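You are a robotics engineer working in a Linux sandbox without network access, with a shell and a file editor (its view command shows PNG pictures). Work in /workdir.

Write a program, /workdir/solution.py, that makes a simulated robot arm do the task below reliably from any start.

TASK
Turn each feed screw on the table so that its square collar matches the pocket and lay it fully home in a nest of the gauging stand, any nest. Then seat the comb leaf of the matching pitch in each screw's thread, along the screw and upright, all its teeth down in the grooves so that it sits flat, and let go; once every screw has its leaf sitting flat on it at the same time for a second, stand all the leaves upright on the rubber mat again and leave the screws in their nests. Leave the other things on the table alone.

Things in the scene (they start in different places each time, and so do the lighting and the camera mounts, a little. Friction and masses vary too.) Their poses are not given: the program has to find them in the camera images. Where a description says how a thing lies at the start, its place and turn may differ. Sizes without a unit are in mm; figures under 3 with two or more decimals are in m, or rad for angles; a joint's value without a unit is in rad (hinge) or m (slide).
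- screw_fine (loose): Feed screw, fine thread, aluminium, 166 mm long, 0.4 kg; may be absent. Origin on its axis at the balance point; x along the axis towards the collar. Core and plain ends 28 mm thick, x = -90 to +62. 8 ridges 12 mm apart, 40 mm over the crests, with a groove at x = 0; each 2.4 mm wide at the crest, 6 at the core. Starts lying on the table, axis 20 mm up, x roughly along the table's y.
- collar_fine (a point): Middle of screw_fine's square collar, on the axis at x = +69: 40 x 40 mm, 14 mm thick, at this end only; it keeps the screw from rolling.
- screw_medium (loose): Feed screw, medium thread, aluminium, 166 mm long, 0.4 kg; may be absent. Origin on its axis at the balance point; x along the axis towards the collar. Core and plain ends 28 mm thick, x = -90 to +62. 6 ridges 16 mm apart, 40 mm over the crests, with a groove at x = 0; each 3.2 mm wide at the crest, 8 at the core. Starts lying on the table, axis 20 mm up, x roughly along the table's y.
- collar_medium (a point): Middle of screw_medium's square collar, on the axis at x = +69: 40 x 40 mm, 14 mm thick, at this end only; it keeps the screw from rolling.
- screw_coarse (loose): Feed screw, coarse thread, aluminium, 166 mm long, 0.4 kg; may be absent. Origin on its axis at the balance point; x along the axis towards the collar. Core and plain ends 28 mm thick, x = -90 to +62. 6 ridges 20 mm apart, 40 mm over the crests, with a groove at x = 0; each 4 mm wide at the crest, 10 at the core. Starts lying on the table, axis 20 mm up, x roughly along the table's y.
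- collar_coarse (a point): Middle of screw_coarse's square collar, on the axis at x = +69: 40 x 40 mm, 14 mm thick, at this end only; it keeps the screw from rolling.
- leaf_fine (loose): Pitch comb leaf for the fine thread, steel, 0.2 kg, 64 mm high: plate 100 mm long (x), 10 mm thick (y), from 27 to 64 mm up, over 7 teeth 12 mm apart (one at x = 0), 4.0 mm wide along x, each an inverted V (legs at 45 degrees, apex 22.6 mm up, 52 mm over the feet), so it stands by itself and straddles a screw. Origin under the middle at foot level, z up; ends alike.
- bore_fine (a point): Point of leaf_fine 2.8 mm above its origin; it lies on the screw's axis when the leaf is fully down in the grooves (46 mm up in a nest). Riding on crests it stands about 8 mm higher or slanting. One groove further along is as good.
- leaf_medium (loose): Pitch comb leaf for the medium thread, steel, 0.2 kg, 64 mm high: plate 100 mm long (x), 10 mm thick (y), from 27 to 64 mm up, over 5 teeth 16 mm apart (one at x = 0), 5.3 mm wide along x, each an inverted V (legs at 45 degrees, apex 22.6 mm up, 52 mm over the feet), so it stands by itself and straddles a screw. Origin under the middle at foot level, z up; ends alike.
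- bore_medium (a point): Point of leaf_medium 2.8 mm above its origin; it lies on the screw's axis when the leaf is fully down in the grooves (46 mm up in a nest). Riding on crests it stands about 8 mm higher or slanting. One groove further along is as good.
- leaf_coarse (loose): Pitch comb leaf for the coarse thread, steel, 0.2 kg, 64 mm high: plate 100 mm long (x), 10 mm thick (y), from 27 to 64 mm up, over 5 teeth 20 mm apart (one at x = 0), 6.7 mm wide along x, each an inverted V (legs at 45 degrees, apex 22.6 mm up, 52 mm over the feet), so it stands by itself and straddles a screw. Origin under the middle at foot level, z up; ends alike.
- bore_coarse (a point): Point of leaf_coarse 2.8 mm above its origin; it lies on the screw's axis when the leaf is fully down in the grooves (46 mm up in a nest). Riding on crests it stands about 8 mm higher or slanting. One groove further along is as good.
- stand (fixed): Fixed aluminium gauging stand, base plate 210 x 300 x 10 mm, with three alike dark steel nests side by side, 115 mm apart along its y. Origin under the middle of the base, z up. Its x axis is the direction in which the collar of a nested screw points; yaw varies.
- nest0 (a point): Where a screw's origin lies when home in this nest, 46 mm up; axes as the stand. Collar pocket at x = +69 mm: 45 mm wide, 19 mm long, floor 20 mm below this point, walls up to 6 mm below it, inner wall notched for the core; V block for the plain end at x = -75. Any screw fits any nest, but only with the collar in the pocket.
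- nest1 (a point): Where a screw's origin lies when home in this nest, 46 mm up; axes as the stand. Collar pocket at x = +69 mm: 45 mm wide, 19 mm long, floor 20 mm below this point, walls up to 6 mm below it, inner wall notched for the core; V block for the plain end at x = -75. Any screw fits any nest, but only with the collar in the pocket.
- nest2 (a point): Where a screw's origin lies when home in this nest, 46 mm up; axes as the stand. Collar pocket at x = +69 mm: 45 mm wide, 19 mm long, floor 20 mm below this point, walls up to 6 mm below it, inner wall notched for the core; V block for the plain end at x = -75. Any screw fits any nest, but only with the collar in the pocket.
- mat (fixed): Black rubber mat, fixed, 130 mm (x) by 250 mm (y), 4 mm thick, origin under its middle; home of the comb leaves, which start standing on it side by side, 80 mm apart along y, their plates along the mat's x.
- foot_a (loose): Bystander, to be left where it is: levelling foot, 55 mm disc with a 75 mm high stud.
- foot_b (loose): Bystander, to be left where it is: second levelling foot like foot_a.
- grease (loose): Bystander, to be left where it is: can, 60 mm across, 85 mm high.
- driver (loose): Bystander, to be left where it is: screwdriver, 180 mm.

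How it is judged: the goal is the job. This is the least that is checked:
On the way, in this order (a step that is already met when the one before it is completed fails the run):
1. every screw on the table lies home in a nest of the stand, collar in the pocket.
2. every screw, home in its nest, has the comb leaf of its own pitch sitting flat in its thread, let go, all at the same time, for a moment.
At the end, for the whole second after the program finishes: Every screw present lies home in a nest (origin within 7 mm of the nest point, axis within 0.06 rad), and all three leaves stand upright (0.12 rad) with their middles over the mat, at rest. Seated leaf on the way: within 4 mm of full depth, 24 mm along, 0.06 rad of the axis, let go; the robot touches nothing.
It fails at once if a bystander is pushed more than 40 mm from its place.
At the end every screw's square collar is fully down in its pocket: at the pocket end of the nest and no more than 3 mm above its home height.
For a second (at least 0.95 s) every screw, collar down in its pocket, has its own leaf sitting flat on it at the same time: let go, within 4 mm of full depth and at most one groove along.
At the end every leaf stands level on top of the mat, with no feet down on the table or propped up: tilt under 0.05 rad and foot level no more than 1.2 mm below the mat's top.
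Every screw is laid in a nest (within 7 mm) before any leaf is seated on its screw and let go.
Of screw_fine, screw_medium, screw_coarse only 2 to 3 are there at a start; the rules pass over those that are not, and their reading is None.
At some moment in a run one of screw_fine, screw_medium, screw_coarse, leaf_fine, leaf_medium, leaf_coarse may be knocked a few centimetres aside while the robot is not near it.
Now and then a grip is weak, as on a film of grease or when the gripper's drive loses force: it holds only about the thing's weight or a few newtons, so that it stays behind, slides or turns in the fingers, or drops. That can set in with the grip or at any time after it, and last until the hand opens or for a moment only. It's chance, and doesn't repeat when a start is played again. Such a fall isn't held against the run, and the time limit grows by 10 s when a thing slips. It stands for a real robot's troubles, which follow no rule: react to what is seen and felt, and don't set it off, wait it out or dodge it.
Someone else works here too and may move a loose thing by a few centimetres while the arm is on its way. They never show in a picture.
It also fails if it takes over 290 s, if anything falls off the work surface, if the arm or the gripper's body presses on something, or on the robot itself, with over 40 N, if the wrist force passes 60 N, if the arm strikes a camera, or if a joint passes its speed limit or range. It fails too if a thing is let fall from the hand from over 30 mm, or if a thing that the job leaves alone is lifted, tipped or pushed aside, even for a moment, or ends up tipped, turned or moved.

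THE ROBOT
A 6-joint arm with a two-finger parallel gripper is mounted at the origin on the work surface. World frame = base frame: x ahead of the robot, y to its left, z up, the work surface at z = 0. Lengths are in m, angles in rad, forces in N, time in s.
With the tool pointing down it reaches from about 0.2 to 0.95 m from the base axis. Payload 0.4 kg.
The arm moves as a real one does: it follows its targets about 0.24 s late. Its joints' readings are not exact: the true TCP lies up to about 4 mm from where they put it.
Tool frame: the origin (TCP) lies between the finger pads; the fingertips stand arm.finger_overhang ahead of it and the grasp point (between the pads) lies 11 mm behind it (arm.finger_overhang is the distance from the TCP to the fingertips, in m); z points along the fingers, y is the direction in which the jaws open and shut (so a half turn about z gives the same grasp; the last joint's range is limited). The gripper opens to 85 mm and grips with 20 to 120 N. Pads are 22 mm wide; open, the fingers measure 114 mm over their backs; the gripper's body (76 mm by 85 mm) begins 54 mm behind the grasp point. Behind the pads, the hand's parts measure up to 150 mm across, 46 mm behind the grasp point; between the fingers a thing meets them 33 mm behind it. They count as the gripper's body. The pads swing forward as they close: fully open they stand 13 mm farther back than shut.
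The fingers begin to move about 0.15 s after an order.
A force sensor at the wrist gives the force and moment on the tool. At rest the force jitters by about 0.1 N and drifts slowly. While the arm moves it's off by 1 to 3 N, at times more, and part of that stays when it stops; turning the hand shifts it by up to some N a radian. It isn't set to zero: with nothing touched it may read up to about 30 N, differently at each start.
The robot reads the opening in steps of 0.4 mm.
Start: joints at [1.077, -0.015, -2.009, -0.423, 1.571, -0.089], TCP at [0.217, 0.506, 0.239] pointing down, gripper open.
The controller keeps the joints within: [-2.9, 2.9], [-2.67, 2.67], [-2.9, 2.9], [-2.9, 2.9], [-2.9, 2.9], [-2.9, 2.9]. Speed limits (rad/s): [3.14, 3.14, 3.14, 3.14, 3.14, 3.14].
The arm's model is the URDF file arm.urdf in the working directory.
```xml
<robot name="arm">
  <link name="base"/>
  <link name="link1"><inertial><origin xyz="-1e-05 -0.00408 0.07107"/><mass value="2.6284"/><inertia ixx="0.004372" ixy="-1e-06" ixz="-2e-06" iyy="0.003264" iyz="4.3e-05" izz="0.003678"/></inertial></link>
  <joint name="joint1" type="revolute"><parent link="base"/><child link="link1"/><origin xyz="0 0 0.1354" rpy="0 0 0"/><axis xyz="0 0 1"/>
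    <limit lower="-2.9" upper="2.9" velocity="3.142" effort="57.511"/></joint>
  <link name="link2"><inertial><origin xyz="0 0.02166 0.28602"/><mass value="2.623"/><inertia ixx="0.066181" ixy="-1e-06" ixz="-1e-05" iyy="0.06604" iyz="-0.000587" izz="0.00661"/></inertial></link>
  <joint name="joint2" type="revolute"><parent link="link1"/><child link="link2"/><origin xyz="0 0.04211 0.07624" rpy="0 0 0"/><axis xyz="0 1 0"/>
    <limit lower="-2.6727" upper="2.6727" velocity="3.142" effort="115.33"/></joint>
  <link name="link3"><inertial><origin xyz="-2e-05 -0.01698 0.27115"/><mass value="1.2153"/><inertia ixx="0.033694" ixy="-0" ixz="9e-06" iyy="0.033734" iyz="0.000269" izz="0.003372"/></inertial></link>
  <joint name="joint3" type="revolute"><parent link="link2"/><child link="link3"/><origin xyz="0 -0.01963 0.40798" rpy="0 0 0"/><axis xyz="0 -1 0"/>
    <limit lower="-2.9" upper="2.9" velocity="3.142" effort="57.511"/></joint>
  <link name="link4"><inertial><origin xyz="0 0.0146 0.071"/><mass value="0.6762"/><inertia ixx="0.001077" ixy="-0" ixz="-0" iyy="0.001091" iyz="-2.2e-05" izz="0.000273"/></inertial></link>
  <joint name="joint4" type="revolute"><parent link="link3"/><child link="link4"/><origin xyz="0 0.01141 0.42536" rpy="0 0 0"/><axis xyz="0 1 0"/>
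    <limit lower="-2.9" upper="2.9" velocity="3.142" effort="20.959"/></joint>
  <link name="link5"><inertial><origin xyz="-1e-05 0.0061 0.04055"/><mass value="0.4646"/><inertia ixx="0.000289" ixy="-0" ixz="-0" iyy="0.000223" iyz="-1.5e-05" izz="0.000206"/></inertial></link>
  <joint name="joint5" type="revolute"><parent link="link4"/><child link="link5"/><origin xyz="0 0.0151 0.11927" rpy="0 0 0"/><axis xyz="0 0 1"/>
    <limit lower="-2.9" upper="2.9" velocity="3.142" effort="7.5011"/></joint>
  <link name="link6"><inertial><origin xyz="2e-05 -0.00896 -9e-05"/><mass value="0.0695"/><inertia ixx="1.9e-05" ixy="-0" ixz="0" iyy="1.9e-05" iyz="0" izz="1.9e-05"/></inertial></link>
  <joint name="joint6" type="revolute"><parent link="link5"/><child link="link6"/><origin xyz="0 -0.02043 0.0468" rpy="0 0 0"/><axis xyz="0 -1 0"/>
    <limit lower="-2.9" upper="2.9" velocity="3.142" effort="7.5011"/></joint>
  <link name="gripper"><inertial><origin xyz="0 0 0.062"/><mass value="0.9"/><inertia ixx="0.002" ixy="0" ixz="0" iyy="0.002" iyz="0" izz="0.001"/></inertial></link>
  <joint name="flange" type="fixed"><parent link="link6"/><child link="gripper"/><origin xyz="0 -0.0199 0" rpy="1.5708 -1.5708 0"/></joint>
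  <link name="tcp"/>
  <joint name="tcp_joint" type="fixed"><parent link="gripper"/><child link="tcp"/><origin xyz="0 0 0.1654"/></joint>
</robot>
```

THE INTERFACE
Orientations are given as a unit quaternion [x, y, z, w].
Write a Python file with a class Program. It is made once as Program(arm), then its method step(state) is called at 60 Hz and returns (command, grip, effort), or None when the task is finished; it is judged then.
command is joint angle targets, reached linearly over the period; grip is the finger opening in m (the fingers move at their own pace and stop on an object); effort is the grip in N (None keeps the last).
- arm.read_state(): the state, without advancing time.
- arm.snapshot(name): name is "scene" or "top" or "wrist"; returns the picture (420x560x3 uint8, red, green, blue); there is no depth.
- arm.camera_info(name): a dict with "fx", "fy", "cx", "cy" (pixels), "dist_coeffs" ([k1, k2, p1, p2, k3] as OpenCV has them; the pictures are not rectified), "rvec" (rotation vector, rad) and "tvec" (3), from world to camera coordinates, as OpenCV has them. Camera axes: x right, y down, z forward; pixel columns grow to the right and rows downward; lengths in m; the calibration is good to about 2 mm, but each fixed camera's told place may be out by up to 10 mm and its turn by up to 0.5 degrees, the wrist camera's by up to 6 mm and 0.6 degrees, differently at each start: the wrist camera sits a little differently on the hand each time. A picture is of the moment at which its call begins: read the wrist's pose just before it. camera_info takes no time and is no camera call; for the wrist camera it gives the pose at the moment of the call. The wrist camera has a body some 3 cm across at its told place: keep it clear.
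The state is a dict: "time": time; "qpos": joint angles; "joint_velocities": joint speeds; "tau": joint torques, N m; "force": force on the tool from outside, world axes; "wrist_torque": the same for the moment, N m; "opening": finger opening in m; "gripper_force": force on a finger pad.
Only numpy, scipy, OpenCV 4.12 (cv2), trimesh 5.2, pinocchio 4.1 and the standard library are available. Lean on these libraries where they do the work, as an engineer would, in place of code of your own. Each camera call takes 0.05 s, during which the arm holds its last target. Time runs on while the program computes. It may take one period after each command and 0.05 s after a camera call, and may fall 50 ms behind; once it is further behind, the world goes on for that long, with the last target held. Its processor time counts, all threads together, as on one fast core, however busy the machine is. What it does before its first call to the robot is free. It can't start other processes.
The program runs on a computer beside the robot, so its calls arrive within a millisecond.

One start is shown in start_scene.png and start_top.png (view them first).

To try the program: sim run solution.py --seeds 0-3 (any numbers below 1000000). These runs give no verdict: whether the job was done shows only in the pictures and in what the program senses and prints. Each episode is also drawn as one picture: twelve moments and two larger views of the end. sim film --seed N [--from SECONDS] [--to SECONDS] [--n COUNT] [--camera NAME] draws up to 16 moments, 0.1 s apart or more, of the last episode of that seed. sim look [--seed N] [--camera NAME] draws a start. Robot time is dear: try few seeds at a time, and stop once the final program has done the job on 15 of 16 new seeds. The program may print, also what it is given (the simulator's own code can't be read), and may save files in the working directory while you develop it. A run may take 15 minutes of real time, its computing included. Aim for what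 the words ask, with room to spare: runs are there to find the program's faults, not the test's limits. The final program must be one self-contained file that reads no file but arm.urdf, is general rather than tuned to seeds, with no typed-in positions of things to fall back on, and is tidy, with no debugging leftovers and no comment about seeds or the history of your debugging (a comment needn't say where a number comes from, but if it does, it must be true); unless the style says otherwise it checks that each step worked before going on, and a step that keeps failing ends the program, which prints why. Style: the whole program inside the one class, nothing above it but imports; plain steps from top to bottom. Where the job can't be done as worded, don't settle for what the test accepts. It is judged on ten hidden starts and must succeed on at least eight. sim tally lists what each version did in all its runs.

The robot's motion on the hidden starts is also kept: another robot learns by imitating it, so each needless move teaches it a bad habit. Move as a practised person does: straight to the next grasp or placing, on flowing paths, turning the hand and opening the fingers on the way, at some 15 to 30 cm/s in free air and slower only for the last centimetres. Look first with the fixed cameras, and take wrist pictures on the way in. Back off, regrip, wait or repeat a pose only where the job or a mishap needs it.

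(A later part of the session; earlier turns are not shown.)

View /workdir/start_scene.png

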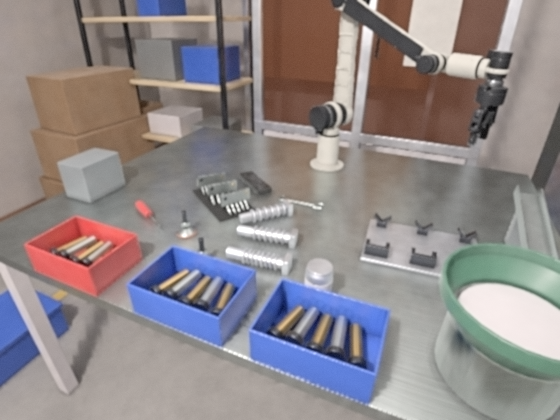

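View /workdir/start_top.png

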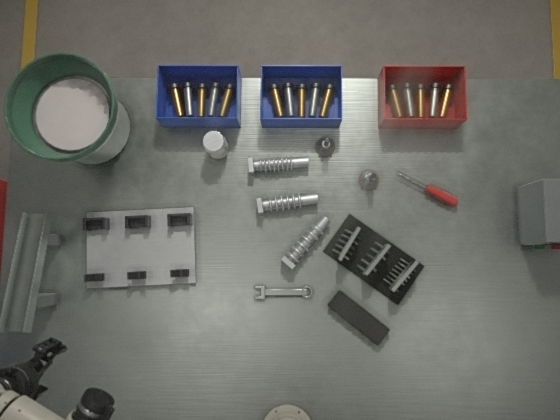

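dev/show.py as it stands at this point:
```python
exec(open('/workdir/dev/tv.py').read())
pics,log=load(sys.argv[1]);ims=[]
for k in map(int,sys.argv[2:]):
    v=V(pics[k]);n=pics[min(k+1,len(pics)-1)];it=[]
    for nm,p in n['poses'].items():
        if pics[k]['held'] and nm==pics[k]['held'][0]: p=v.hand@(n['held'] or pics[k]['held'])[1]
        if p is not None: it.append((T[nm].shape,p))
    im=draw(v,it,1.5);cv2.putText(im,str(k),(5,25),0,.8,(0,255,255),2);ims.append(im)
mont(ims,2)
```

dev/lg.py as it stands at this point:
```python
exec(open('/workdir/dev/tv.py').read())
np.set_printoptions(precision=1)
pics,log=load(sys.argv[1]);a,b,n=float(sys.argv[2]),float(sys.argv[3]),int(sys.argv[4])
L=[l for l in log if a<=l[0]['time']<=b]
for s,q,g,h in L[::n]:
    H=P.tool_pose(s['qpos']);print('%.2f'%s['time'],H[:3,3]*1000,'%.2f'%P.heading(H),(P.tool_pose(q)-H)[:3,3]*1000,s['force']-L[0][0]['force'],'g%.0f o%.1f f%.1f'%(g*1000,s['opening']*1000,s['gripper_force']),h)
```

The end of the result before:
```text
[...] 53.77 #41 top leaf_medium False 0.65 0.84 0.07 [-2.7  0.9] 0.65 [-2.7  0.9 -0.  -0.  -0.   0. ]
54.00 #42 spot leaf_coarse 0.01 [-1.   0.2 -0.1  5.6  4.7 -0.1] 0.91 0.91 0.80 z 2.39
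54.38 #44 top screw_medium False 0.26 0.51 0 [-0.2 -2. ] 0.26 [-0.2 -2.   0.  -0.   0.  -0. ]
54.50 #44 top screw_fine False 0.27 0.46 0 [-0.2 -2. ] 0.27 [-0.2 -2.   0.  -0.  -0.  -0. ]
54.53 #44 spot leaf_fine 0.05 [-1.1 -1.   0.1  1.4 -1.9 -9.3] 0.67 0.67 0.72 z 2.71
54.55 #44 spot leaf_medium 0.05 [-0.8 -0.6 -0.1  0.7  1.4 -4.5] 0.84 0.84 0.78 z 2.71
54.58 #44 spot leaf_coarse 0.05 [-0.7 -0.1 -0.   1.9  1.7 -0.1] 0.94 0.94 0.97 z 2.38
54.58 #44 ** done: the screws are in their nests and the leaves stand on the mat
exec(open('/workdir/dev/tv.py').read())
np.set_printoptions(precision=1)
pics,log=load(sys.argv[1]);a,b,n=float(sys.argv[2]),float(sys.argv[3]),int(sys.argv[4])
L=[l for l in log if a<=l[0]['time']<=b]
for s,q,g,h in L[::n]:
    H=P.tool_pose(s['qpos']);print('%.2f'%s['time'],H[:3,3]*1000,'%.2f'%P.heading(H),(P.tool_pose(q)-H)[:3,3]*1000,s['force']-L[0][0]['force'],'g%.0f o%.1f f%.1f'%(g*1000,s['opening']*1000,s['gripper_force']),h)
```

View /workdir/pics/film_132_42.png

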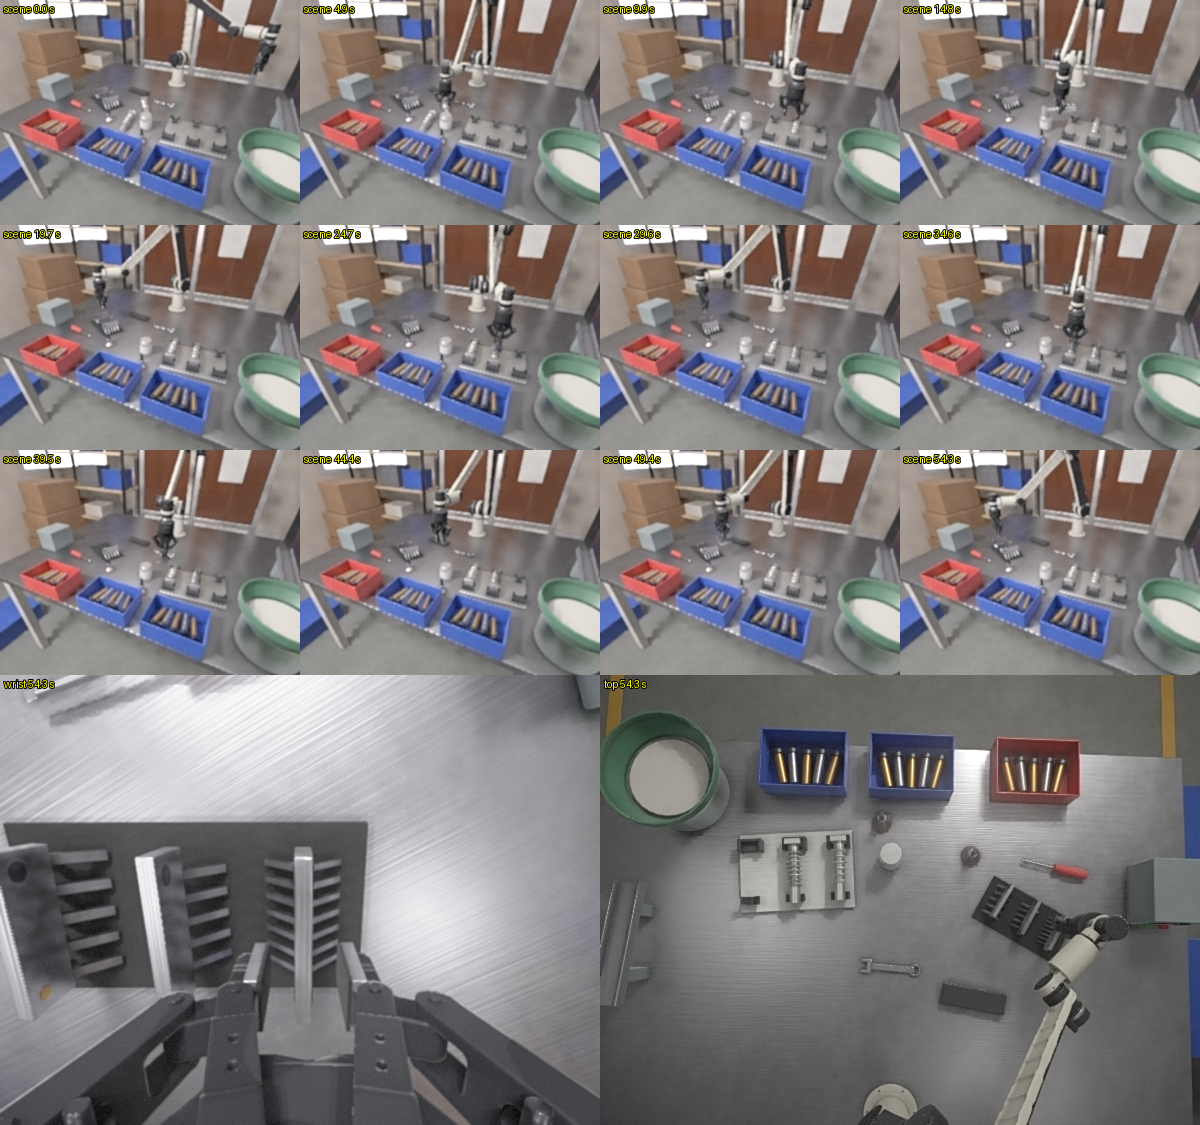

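```bash
cd /workdir && head -12 data/run60.txt | cut -c1-180; awk '$1>29.5' data/run60.txt | grep -v ' top ' | cut -c1-160; python3 dev/show.py 60 0 5 10 11 15 21
```

View /workdir/pics/a.png

```text
0.48 #0 screw? screw_medium [580.7 -66.1] 0.36 0.68 1.00 [np.float64(0.21686886250972748)]
0.50 #0 screw? screw_coarse [700.4  52.7] 0.42 0.56 1.00 [np.float64(0.17977331578731537)]
0.65 #1 pads [ 5.4  4.9  0.1 -1.1 -2.7  1.1] 0.96
0.65 #1 ** found screw_medium, screw_coarse
0.65 #1 plan screw_coarse nest 7.27 [  700.4    52.7    17.  -2658.5     0.      0. ] 7.66
3.33 #2 spot screw_coarse 0.06 [   6.8    1.1   -3.9   -2.    -0.6 -114.1] 0.77 0.76 0.87 z 16.13
3.80 #3 spot screw_coarse 0.02 [-0.3 -3.  -0.5 -2.2  6.6  2.4] 0.79 0.79 0.97 z 15.69
7.57 #4 grip screw_coarse [-0.5 -0.1  0.7 -0.  -3.7 -2.6] 0.64 0.65
7.67 #4 spot stand 0.03 [-9.7  9.  -1.3  7.3 -3.2 14.3] 0.68 0.33 0.59 z -2.20
8.05 #5 grip screw_coarse [ 0.1  0.2  0.5 -0.8  0.3  1.1] 0.70 0.65
8.12 #5 spot stand 0.00 [  0.4   0.3   0.4  -6.1  -0.2 -11.7] 0.90 0.90 0.53 z -1.81
9.63 #5 down screw_coarse [ 0.4  0.3 -1.3  0.9 -1.6 -3.7]
29.77 #21 spot screw_medium 0.01 [-0.8  1.8  1.  -0.4 -0.3  8.7] 0.50 0.50 0.81 z 47.42
29.77 #21 plan leaf_coarse screw 1.71 [ 458.6 -432.9   45.6 -527.4    0.     0. ] 35.95
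32.28 #22 spot mat 0.03 [-5.4  6.2 -2.1  2.1  3.4 -6.5] 1.01 1.01 0.92 z -2.73
32.48 #22 spot leaf_coarse 0.06 [  1.6  -0.1   0.    0.2   1.2 -17.9] 0.64 0.64 0.87 z 1.45
32.88 #23 spot leaf_coarse 0.02 [ 0.3 -1.5 -0.1  5.6  2.1 15.2] 0.79 0.78 0.99 z 1.38
37.30 #24 grip leaf_coarse [ 0.4  0.1 -0.  -0.6  6.3 -2.1] 0.69 0.45
37.38 #24 spot stand 0.00 [ 0.5  2.3  2.1 -5.6  4.5  2.5] 0.66 0.66 0.70 z 1.23
37.40 #24 spot screw_coarse 0.00 [ 1.8 -0.  -0.  -0.4  0.3 -0.1] 0.60 0.60 0.85 z 44.90
37.72 #25 grip leaf_coarse [-0.1  0.1 -0.  -3.   4.  -0.9] 0.69 0.45
37.72 #25 spot screw_coarse 0.00 [-0.9  0.3 -0.   0.1  0.   0.8] 0.90 0.90 0.51 z 44.85
39.32 #25 down leaf_coarse [ 0.5 -0.2 -1.2 -2.1 -2.1  0.4]
39.93 #27 spot leaf_coarse 0.01 [ 0.8 -0.7 -0.1 -6.4 -1.6  5.4] 0.51 0.51 0.78 z 41.92
39.93 #27 plan leaf_medium screw 1.43 [ 531.2 -299.4   43.1 -471.1    0.     0. ] 24.36
42.52 #28 spot leaf_medium 0.06 [ 1.7 -0.2  0.1 -4.8 -1.7 -7.2] 0.74 0.74 0.87 z 1.23
42.92 #29 spot leaf_medium 0.02 [ 0.4 -5.3 -0.2  1.   3.3 16.6] 0.73 0.71 0.97 z 1.01
46.72 #30 grip leaf_medium [ 0.8  0.3 -0.2 -1.   8.2 -2. ] 0.66 0.45
46.78 #30 spot stand 0.00 [ 0.1 -2.   0.6 -6.3 -2.3 -1.8] 0.71 0.71 0.45 z 1.89
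46.80 #30 spot screw_medium 0.00 [ 2.2 -0.8 -0.   0.1  0.1 -1.6] 0.59 0.59 0.88 z 47.42
47.12 #31 grip leaf_medium [-0.5  0.   0.1 -1.7 -1.6 -1. ] 0.55 0.45
47.18 #31 spot screw_medium 0.00 [-0.9 -3.9  0.   2.3 -0.5 -5.3] 0.56 0.56 0.56 z 47.49
48.42 #31 down leaf_medium [ 0.7  1.4  2.6  1.6 -2.5  5.5]
49.03 #33 spot leaf_medium 0.01 [-1.7 -0.  -0.1 14.  -2.8  3.3] 0.27 0.27 0.78 z 44.57
50.32 #35 spot leaf_medium 0.01 [-0.4 -0.3 -0.1 -7.  -2.5 -3. ] 0.39 0.39 0.98 z 44.45
50.32 #35 spot leaf_coarse 0.01 [ 1.1  0.4  0.1 -4.6  0.3 -0.3] 0.70 0.70 0.82 z 42.05
50.32 #35 ** every screw has its leaf sitting flat on it
50.32 #35 plan leaf_medium mat 0.78 [579.4 217.7  86.4 193.5  -0.    0. ] 19.56
50.77 #36 spot leaf_medium 0.06 [ 0.3 -0.3 -0.1 -3.9 -2.3 -0.2] 0.39 0.39 0.98 z 44.38
50.97 #37 spot leaf_medium 0.02 [ 2.  -0.5 -0.2 -6.8 -0.2  2.5] 0.42 0.42 0.98 z 44.21
54.43 #38 grip leaf_medium [ 0.2 -0.1 -0.1  1.2 -2.3 -0.4] 0.60 0.46
54.52 #38 spot mat 0.00 [ 1.3  2.3 -1.2 -0.7  0.8 -0.8] 1.02 1.02 0.65 z -3.91
55.80 #38 down leaf_medium [-0.4  0.1  1.4 -1.7 -7.4 -3.5]
56.43 #40 spot leaf_medium 0.01 [ -0.6   0.5   0.2   0.9  -1.9 -17.3] 0.60 0.59 0.79 z 0.25
56.43 #40 plan leaf_coarse mat 1.70 [561.  334.2  84.  201.8  -0.    0. ] 19.80
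59.00 #41 spot leaf_coarse 0.06 [  2.1   0.5   0.1 -40.8  -0.5   1.6] 0.17 0.17 0.84 z 42.12
59.28 #42 spot leaf_coarse 0.02 [ 0.4  0.3 -0.   4.3 -0.6 -7.1] 0.69 0.69 0.97 z 42.00
63.60 #43 grip leaf_coarse [-1.5 -0.4 -0.3  0.8 -6.5 -0.7] 0.62 0.46
63.78 #43 spot leaf_fine 0.05 [-1.5 -5.   0.2  1.7  2.7 -3. ] 0.37 0.24 0.89 z 0.30
63.93 #43 spot leaf_medium 0.05 [ -4.    4.3   0.1  -1.4   0.7 -11. ] 0.49 0.49 1.00 z 0.41
63.95 #43 spot mat 0.00 [-1.6 -2.3 -0.2 -0.3 -1.9  2. ] 1.06 1.06 0.89 z -4.06
65.02 #43 down leaf_coarse [-0.8 -1.3  2.4 -1.7 -3.1  2.2]
65.65 #45 spot leaf_coarse 0.01 [-0.2 -0.7  0.4  3.  -1.9 -3.1] 0.71 0.71 0.77 z 0.44
66.10 #47 spot leaf_fine 0.05 [ 0.6 -1.3  0.4  2.9 -2.5  1.3] 0.86 0.86 0.81 z 0.66
66.17 #47 spot leaf_medium 0.05 [ 2.2 -6.8  0.2 -0.2 -3.3 19.5] 0.71 0.30 0.71 z 0.64
66.20 #47 spot leaf_coarse 0.05 [-0.8 -0.   0.1  1.7  1.1  3.6] 0.80 0.80 0.97 z 0.50
66.20 #47 ** done: the screws are in their nests and the leaves stand on the mat
```

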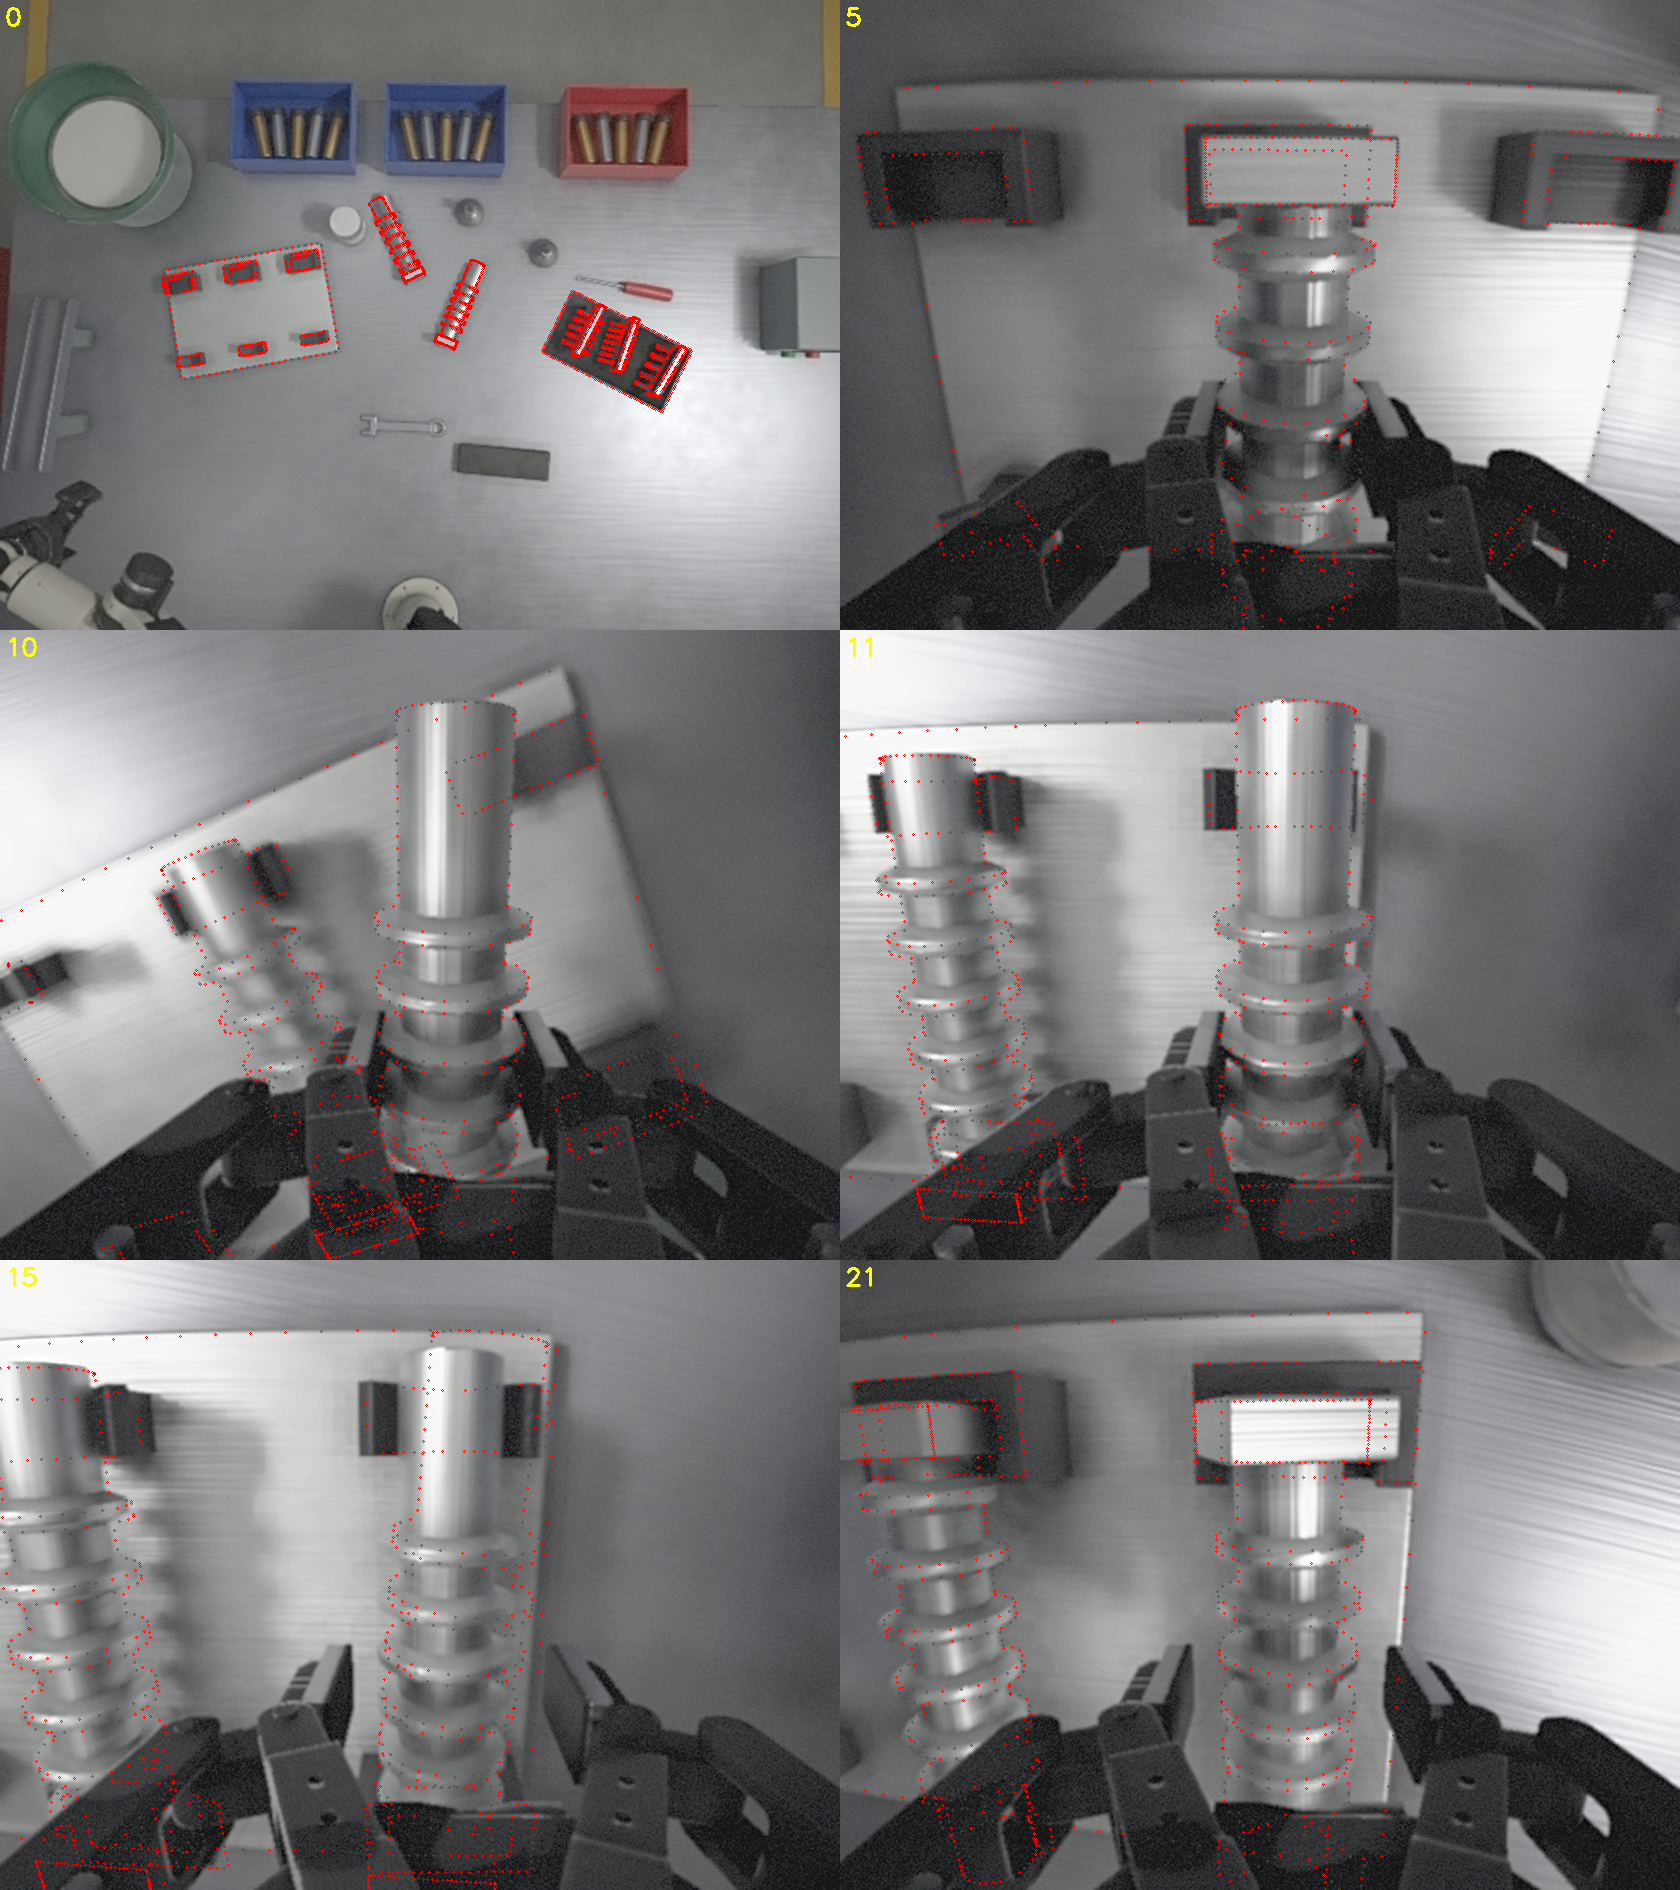

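```bash
cd /workdir && cat > dev/t15.py <<'E'
exec(open('/workdir/dev/tv.py').read())
# offset of mat/stand fit in a moving picture from the nearest slow picture, in terms of a time shift
for seed in sys.argv[1:]:
  pics,log=load(seed);out=[]
  for k,p in enumerate(pics[:-2]):
    if p['cam']!='wrist' or pics[k+1]['cam']!='wrist' or k<2: continue
    st=p['state'];q=np.array(st['qpos']);dq=np.array(st['joint_velocities'])
    def vel(p):
        st=p['state'];q=np.array(st['qpos']);dq=np.array(st['joint_velocities'])
        return (P.tool_pose(q+dq*1e-3)-P.tool_pose(q))[:3,3]*1e3
    v0,v1=vel(p),vel(pics[k+1])
    if np.linalg.norm((v0-v1)[:2])<.08 or pics[k+1]['state']['time']-st['time']>.7: continue
    nm='mat' if P.tool_pose(q)[1,3]<-.18 else 'stand' if P.tool_pose(q)[1,3]>.1 else None
    if not nm: continue
    r=[]
    for pp in (p,pics[k+1]):
        v=V(pp);cov=[(T[n].shape,x) for n,x in pics[k+2]['poses'].items() if x is not None and n[0] in 'l']
        if pp['held']: cov.append((T[pp['held'][0]].shape,v.hand@pp['held'][1]))
        r.append(run(P.fit(v,T[nm].shape,pics[k+2]['poses'][nm],P.LEVEL,cov)))
    d=(r[0].pose-r[1].pose)[:2,3];w=(v0-v1)[:2]
    if min(x.score for x in r)>.55 and min(x.share for x in r)>.3: out.append('%s %.0f(%.2f)'%(nm[0],1000*d@w/(w@w),np.linalg.norm(w)))
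  print(seed,' '.join(out),'| bright',int(pics[1]['image'].mean()))
E
python3 dev/t15.py 1 2 3 4 5 9 26 42 60 89
```

```text
1 s -1(0.27) s 0(0.26) m 1(0.22) s -3(0.25) s -1(0.26) s -2(0.24) m -1(0.25) | bright 113
2 s 5(0.17) s 4(0.25) m 4(0.22) s 2(0.25) m 4(0.25) s 4(0.27) s 4(0.09) m 4(0.26) s 6(0.24) m 3(0.25) | bright 118
3 s 3(0.27) m -1(0.26) s 0(0.25) m -0(0.24) s 1(0.25) m -1(0.24) s -2(0.26) s 0(0.26) s 0(0.26) s 0(0.24) s 2(0.24) | bright 104
4 s 0(0.25) s 1(0.25) m -0(0.23) s -2(0.25) s 1(0.23) | bright 100
5 s 0(0.28) s 0(0.27) m 0(0.25) s -2(0.24) m -0(0.24) s -1(0.25) m -1(0.24) s 1(0.19) s -2(0.26) s -2(0.23) | bright 94
9 s 3(0.28) s 5(0.22) m 1(0.25) s 2(0.25) s 4(0.26) s 4(0.23) m 1(0.18) m 2(0.19) | bright 110
26 s -1(0.28) s 6(0.25) m 19(0.22) s -2(0.25) m 19(0.25) s 0(0.25) s -3(0.23) | bright 105
42 s 0(0.21) m -0(0.25) s -0(0.26) m -0(0.25) s -0(0.24) | bright 123
60 s -2(0.15) s 6(0.27) m 9(0.24) s 18(0.26) m 8(0.25) s 2(0.25) s 16(0.24) | bright 107
89 s 2(0.26) s 3(0.26) s -2(0.24) m -1(0.25) s 1(0.26) m -0(0.25) s 0(0.26) m 0(0.25) s 2(0.25) s 2(0.23) | bright 119
```

```bash
cd /workdir && cat > dev/t16.py <<'E'
exec(open('/workdir/dev/tv.py').read())
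pics,log=load(60);ims=[]
for k in (16,17,18,19,21,31,35,38-1):
    v=V(pics[k]);ims.append(draw(v,[],2)[0:600,300:820])
mont(ims,4)
E
python3 dev/t16.py; python3 dev/lg.py 60 28 29.3 4
```

View /workdir/pics/a.png

```text
28.00 [581.4 220.9  70.2] 0.20 [-0.3  1.4 -6.9] [0. 0. 0.] g0 o37.1 f60.5 screw_medium
28.07 [581.4 220.8  67.5] 0.20 [-0.2  1.2 -3.3] [ 0.2 -0.2 -0.8] g0 o37.1 f60.5 screw_medium
28.13 [581.4 220.8  65.9] 0.19 [-0.2  1.  -1.4] [ 0.1  0.  -0.7] g0 o37.1 f60.5 screw_medium
28.20 [581.4 221.   65.2] 0.19 [-0.2  0.8 -0.6] [ 0.  -0.3 -0.4] g0 o37.1 f60.5 screw_medium
28.27 [581.5 221.2  65. ] 0.19 [-0.3  0.7 -0.5] [-0.2 -0.  -0.1] g0 o37.1 f60.5 screw_medium
28.33 [581.6 221.3  64.9] 0.19 [-0.3  0.5 -1.5] [-0.3 -0.2 -0.2] g0 o37.1 f60.5 screw_medium
28.40 [581.6 221.4  64.7] 0.19 [-0.3  0.4 -3.4] [-0.2  0.1 -0.1] g0 o37.1 f60.5 screw_medium
28.47 [581.5 221.6  64.3] 0.19 [-0.3  0.3 -5.8] [ 0.2 -0.3 -0.1] g0 o37.1 f60.5 screw_medium
28.53 [581.5 221.7  63.3] 0.19 [-0.3  0.1 -7.6] [ 0.5  0.3 -0.5] g0 o37.1 f60.5 screw_medium
28.60 [581.5 221.8  61.7] 0.19 [-0.2  0.1 -8.3] [ 0.2  0.2 -0.3] g0 o37.1 f60.5 screw_medium
28.67 [581.3 221.8  59.6] 0.19 [-0.1  0.1 -8.5] [ 0.2  0.5 -0.3] g0 o37.1 f60.5 screw_medium
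28.73 [581.2 221.8  57.3] 0.19 [-0.   0.  -8.6] [ 0.1 -0.1 -0.3] g0 o37.1 f60.5 screw_medium
28.80 [581.2 221.8  55. ] 0.19 [ 0.   0.  -8.6] [-0.7 -0.2 -0. ] g0 o37.1 f60.5 screw_medium
28.87 [581.2 221.9  52.7] 0.19 [ 0.  -0.  -8.3] [-0.2 -0.1 -0.2] g0 o37.1 f60.5 screw_medium
28.93 [581.2 221.8  50.4] 0.19 [ 0.   0.  -7.5] [0.  0.2 0. ] g0 o37.1 f60.5 screw_medium
29.00 [581.2 221.9  48.3] 0.19 [ 0. -0. -6.] [-1.4 -0.1  1.2] g0 o37.1 f60.7 screw_medium
29.07 [581.6 222.2  47. ] 0.19 [-0. -0. -0.] [-2.9 -0.9  4.3] g56 o37.1 f60.8 None
29.18 [581.8 222.7  46.2] 0.19 [-0.3 -0.5  0.8] [-3.6 -1.3  6. ] g56 o37.1 f60.9 None
29.25 [581.8 222.6  46.1] 0.19 [-0.2 -0.5  1. ] [-0.4  0.5  3. ] g56 o40.7 f0.0 None
```

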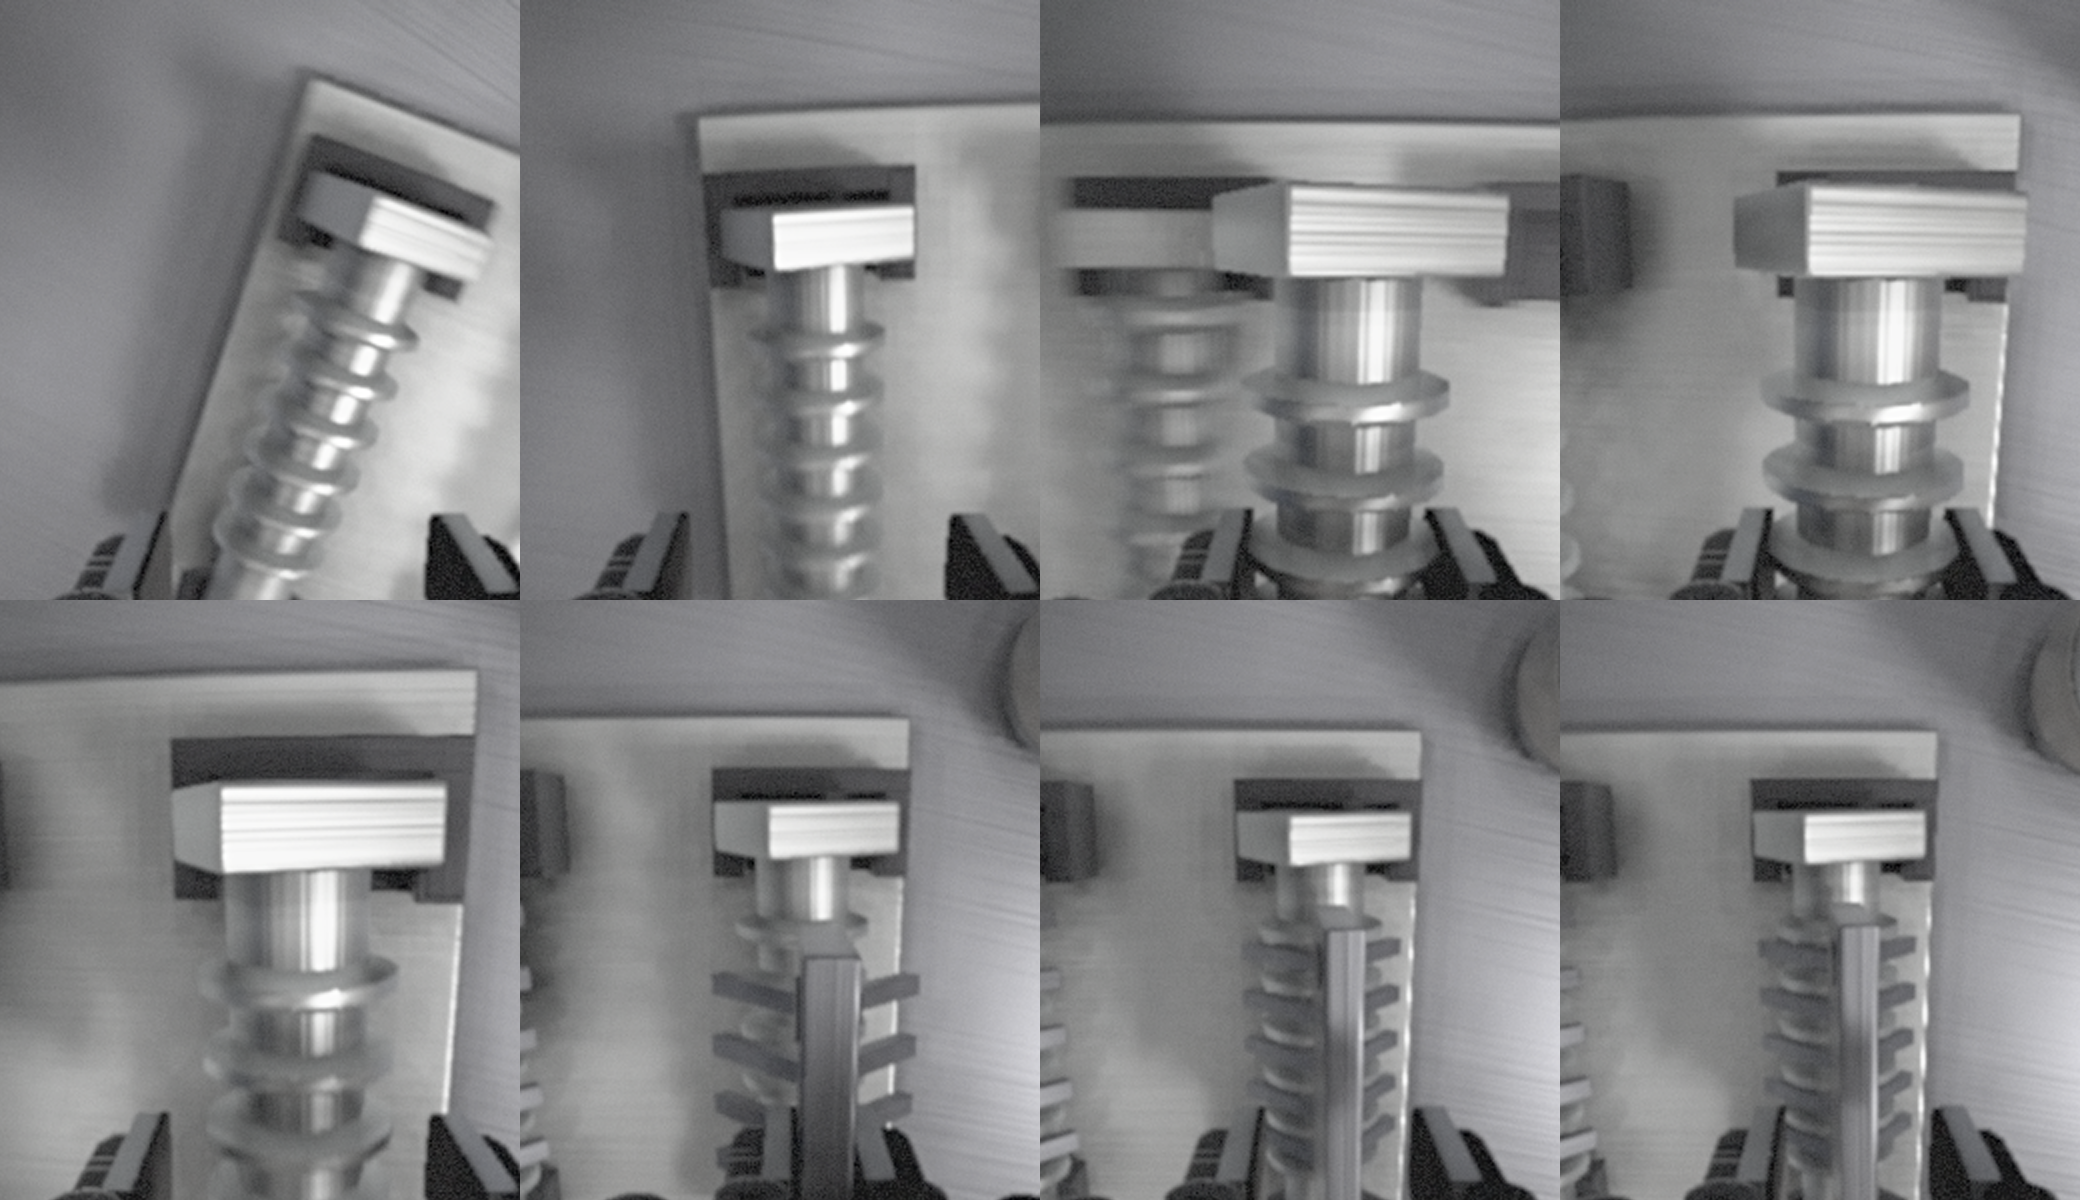

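```bash
cd /workdir && cat > dev/t17.py <<'E'
exec(open('/workdir/dev/tv.py').read())
rows=[]
for a,b in itertools.pairwise([(20,20),(20,-20),(-20,-20),(-20,20),(20,20)]):
    rows+=P.line([(62,*a),(76,*a)],step=.8)
    for x in (62,76): rows+=P.line([(x,*a),(x,*b)],step=4.0)
C=P.shape(rows,T['screw_fine'].shape.inside,20,60)
def rollscan(v,pose,cov=()):
    out=[]
    for r in np.arange(-3,4)*np.pi/14:
        f=run(P.fit(v,C,pose@P.frame(roll=r),(.001,.002,.003,.1,.005,.005),cov,(3.5,2,1)))
        out.append((f.score,P.difference(pose,f.pose)[3],f.share,P.difference(pose,f.pose)[:3]*1000))
    return out
for seed in sys.argv[1:]:
  pics,log=load(seed)
  for k,p in enumerate(pics[:-1]):
    if p['cam']!='wrist' or k<2: continue
    H=P.tool_pose(p['state']['qpos']);n=pics[k+1]
    for nm,pose in n['poses'].items():
        if nm[:3]!='scr': continue
        held=p['held'] and p['held'][0]==nm
        if held: pose=H@(n['held'] or p['held'])[1]
        if np.linalg.norm((pose-H)[:2,3])>.012: continue
        v=V(p);cov=[(T[p['held'][0]].shape,H@p['held'][1])] if p['held'] and not held else []
        o=rollscan(v,pose,cov);b=max(o,key=lambda x:x[0])
        alt=max([x[0] for x in o if abs(x[1]-b[1])>.12],default=0)
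        print(seed,k,nm[6:],'H' if held else 'L' if cov else '-','z%.0f'%(H[2,3]*1000),'best %.2f roll %.2f share %.2f'%b[:3],b[3].round(1),'zero %.2f alt %.2f'%(o[3][0],alt),'***' if abs(b[1])>.1 else '')
E
python3 dev/t17.py 60 26 5 9 42 89 1| awk '{print}' > /tmp/o; grep '^60' /tmp/o; grep -v '^60' /tmp/o | grep '\*\*'; wc -l /tmp/o; grep -v '^60' /tmp/o | awk '{print $7,$9}' | sort -n | head -20
```

```text
60 4 coarse H z116 best 0.99 roll -0.02 share 1.00 [-0.2 -0.4 -0.9] zero 0.99 alt 0.99 
60 5 coarse H z83 best 0.95 roll 0.43 share 1.00 [ 0.3  2.7 -6.3] zero 0.90 alt 0.94 ***
60 7 coarse - z46 best 1.03 roll -0.01 share 1.00 [ 0.1 -0.3 -1.3] zero 1.03 alt 0.96 
60 10 medium H z96 best 0.00 roll -0.67 share 0.00 [-0.  0.  0.] zero 0.00 alt 0.00 ***
60 11 medium H z85 best 0.00 roll -0.67 share 0.00 [ 0. -0.  0.] zero 0.00 alt 0.00 ***
60 12 medium H z57 best 0.00 roll -0.67 share 0.00 [0. 0. 0.] zero 0.00 alt 0.00 ***
60 13 medium H z58 best 0.00 roll -0.67 share 0.00 [ 0.  0. -0.] zero 0.00 alt 0.00 ***
60 15 medium - z60 best 0.00 roll -0.67 share 0.00 [0. 0. 0.] zero 0.00 alt 0.00 ***
60 16 medium - z128 best 0.76 roll 0.62 share 1.00 [-0.2 -0.1 -1.6] zero 0.71 alt 0.71 ***
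60 18 medium H z98 best 0.92 roll 0.57 share 1.00 [ 0.3  0.1 -1. ] zero 0.50 alt 0.76 ***
60 19 medium H z91 best 0.95 roll 0.57 share 1.00 [ 0.1  0.2 -1.4] zero 0.64 alt 0.86 ***
60 21 medium - z54 best 0.96 roll 0.48 share 1.00 [0.2 0.3 2.2] zero 0.61 alt 0.80 ***
60 25 coarse L z125 best 1.09 roll 0.07 share 1.00 [-0.1  1.2 -2.4] zero 1.06 alt 1.08 
60 27 coarse - z88 best 1.09 roll 0.07 share 1.00 [-0.5  0.7 -0.9] zero 1.08 alt 1.02 
60 31 medium L z128 best 1.04 roll 0.46 share 1.00 [ 0.   4.8 -1.5] zero 0.84 alt 0.84 ***
60 33 medium - z95 best 1.02 roll 0.47 share 1.00 [-0.3  4.4  1.1] zero 0.87 alt 0.87 ***
60 35 medium - z141 best 1.02 roll 0.47 share 1.00 [-0.2  4.4 -1.2] zero 0.80 alt 0.81 ***
60 36 medium - z142 best 1.03 roll 0.46 share 1.00 [-0.1  4.3 -1.3] zero 0.84 alt 0.79 ***
60 37 medium - z142 best 1.02 roll 0.46 share 1.00 [-0.3  4.4 -1. ] zero 0.98 alt 0.98 ***
60 42 coarse - z152 best 1.08 roll 0.07 share 1.00 [ 0.   1.3 -2. ] zero 1.06 alt 1.08 
26 10 medium H z96 best 0.88 roll -0.20 share 1.00 [-0.3 -3.   0.6] zero 0.86 alt 0.86 ***
26 11 medium H z88 best 1.04 roll 0.16 share 1.00 [0.1 2.7 0.6] zero 1.00 alt 1.00 ***
5 4 fine H z98 best 0.00 roll -0.67 share 0.00 [-0.  0.  0.] zero 0.00 alt 0.00 ***
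5 5 fine H z90 best 0.00 roll -0.67 share 0.00 [ 0.  0. -0.] zero 0.00 alt 0.00 ***
5 7 fine - z54 best 0.00 roll -0.67 share 0.00 [0. 0. 0.] zero 0.00 alt 0.00 ***
5 11 coarse H z88 best 0.93 roll -0.22 share 1.00 [ 0.2 -3.6 -0.1] zero 0.93 alt 0.93 ***
5 16 medium H z97 best 0.95 roll -0.22 share 1.00 [-0.  -3.4  0.1] zero 0.92 alt 0.92 ***
5 17 medium H z90 best 0.92 roll -0.22 share 1.00 [ 0.2 -3.7  0. ] zero 0.91 alt 0.91 ***
5 27 fine L z126 best 1.06 roll -0.12 share 1.00 [-0.  -2.1 -1. ] zero 1.04 alt 1.06 ***
5 29 fine - z88 best 1.06 roll 0.11 share 1.00 [-0.1  1.6 -1.5] zero 1.05 alt 0.97 ***
5 33 coarse L z126 best 1.10 roll -0.13 share 1.00 [-0.  -2.2 -1.2] zero 1.09 alt 1.10 ***
5 50 medium - z154 best 1.09 roll -0.13 share 1.00 [ 0.1 -2.1  0.6] zero 1.07 alt 1.09 ***
9 4 medium H z97 best 0.97 roll 0.12 share 1.00 [0.3 2.1 0.8] zero 0.95 alt 0.95 ***
9 5 medium H z83 best 0.91 roll -0.23 share 1.00 [-0.  -3.7  0.6] zero 0.88 alt 0.88 ***
9 10 fine H z97 best 0.95 roll 0.12 share 1.00 [0.4 1.9 0.2] zero 0.88 alt 0.93 ***
9 17 medium L z126 best 1.08 roll -0.13 share 1.00 [-0.1 -2.3 -0.2] zero 1.05 alt 1.06 ***
9 23 fine L z125 best 1.05 roll -0.14 share 1.00 [-0.3 -2.4 -0.5] zero 1.02 alt 1.05 ***
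9 27 fine - z136 best 1.01 roll -0.14 share 1.00 [-0.5 -2.4 -0.5] zero 0.99 alt 1.00 ***
9 28 fine - z137 best 1.03 roll -0.13 share 1.00 [-0.2 -2.4 -1.5] zero 1.01 alt 1.03 ***
9 29 fine - z138 best 1.02 roll -0.14 share 1.00 [-0.4 -2.4  0.1] zero 1.01 alt 1.02 ***
9 34 medium - z153 best 1.07 roll -0.11 share 1.00 [ 0.  -1.9 -0.7] zero 1.04 alt 1.07 ***
42 4 fine H z97 best 1.02 roll 0.16 share 1.00 [-0.3  2.4 -1.3] zero 0.95 alt 0.98 ***
42 5 fine H z86 best 0.98 roll 0.16 share 1.00 [-0.1  2.6 -0.6] zero 0.98 alt 0.98 ***
42 17 fine L z125 best 1.11 roll -0.11 share 1.00 [-0.1 -2.  -0.9] zero 1.11 alt 1.11 ***
42 23 medium L z125 best 1.15 roll -0.11 share 1.00 [-0.1 -1.9 -0.3] zero 1.15 alt 1.14 ***
42 25 medium - z89 best 1.14 roll -0.14 share 1.00 [-0.3 -2.4  0.1] zero 1.14 alt 1.14 ***
42 27 medium - z135 best 1.13 roll -0.11 share 1.00 [-0.1 -2.  -0.6] zero 1.11 alt 1.12 ***
42 28 medium - z135 best 1.13 roll -0.11 share 1.00 [-0.1 -1.9 -0.5] zero 1.11 alt 1.12 ***
42 29 medium - z135 best 1.12 roll -0.11 share 1.00 [-0.1 -1.9 -0.1] zero 1.11 alt 1.12 ***
89 4 coarse H z118 best 0.00 roll -0.67 share 0.00 [0. 0. 0.] zero 0.00 alt 0.00 ***
89 5 coarse H z89 best 0.00 roll -0.67 share 0.00 [-0.  0.  0.] zero 0.00 alt 0.00 ***
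89 7 coarse - z50 best 0.00 roll -0.67 share 0.00 [ 0. -0.  0.] zero 0.00 alt 0.00 ***
89 10 medium H z96 best 0.00 roll -0.67 share 0.00 [0. 0. 0.] zero 0.00 alt 0.00 ***
89 11 medium H z84 best 0.00 roll -0.67 share 0.00 [0. 0. 0.] zero 0.00 alt 0.00 ***
89 13 medium - z50 best 0.00 roll -0.67 share 0.00 [-0. -0.  0.] zero 0.00 alt 0.00 ***
89 16 fine H z96 best 1.00 roll 0.15 share 1.00 [-0.7  2.4  0.1] zero 0.96 alt 0.96 ***
89 17 fine H z91 best 0.98 roll 0.15 share 1.00 [-0.3  2.2 -0. ] zero 0.97 alt 0.97 ***
89 35 fine L z126 best 1.07 roll -0.12 share 1.00 [-0.1 -2.1 -0.3] zero 1.05 alt 1.06 ***
89 37 fine - z87 best 1.09 roll 0.12 share 1.00 [-0.   1.8 -0.2] zero 1.09 alt 0.93 ***
89 39 fine - z132 best 1.08 roll -0.12 share 1.00 [-0.2 -2.1 -0.2] zero 1.05 alt 1.07 ***
89 40 fine - z132 best 1.07 roll -0.12 share 1.00 [-0.2 -2.2 -0.1] zero 1.05 alt 1.07 ***
89 41 fine - z132 best 1.07 roll -0.12 share 1.00 [-0.2 -2.2 -0.1] zero 1.05 alt 1.07 ***
1 4 medium H z96 best 0.93 roll -0.18 share 1.00 [ 0.3 -3.   0.1] zero 0.90 alt 0.90 ***
1 5 medium H z88 best 0.95 roll 0.16 share 1.00 [ 0.2  1.9 -4.2] zero 0.95 alt 0.95 ***
1 7 medium - z58 best 1.04 roll 0.17 share 1.00 [ 0.1  2.9 -0.5] zero 0.95 alt 0.97 ***
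1 10 fine H z96 best 0.90 roll -0.17 share 1.00 [-0.2 -2.8 -0.7] zero 0.86 alt 0.86 ***
1 11 fine H z88 best 0.95 roll -0.17 share 1.00 [ 0.2 -2.6  0.9] zero 0.89 alt 0.90 ***
1 27 fine - z134 best 1.11 roll -0.11 share 1.00 [-0.  -2.  -1.3] zero 1.09 alt 1.10 ***
1 28 fine - z134 best 1.10 roll -0.11 share 1.00 [-0.1 -2.  -1.4] zero 1.09 alt 1.10 ***
1 29 fine - z134 best 1.10 roll -0.11 share 1.00 [-0.1 -2.  -1.4] zero 1.08 alt 1.09 ***
115 /tmp/o
0.00 -0.67
0.00 -0.67
0.00 -0.67
0.00 -0.67
0.00 -0.67
0.00 -0.67
0.00 -0.67
0.00 -0.67
0.00 -0.67
0.84 -0.00
0.88 -0.20
0.90 -0.05
0.90 -0.17
0.91 -0.23
0.92 -0.22
0.92 0.08
0.93 -0.02
0.93 -0.18
0.93 -0.22
0.94 0.06
```

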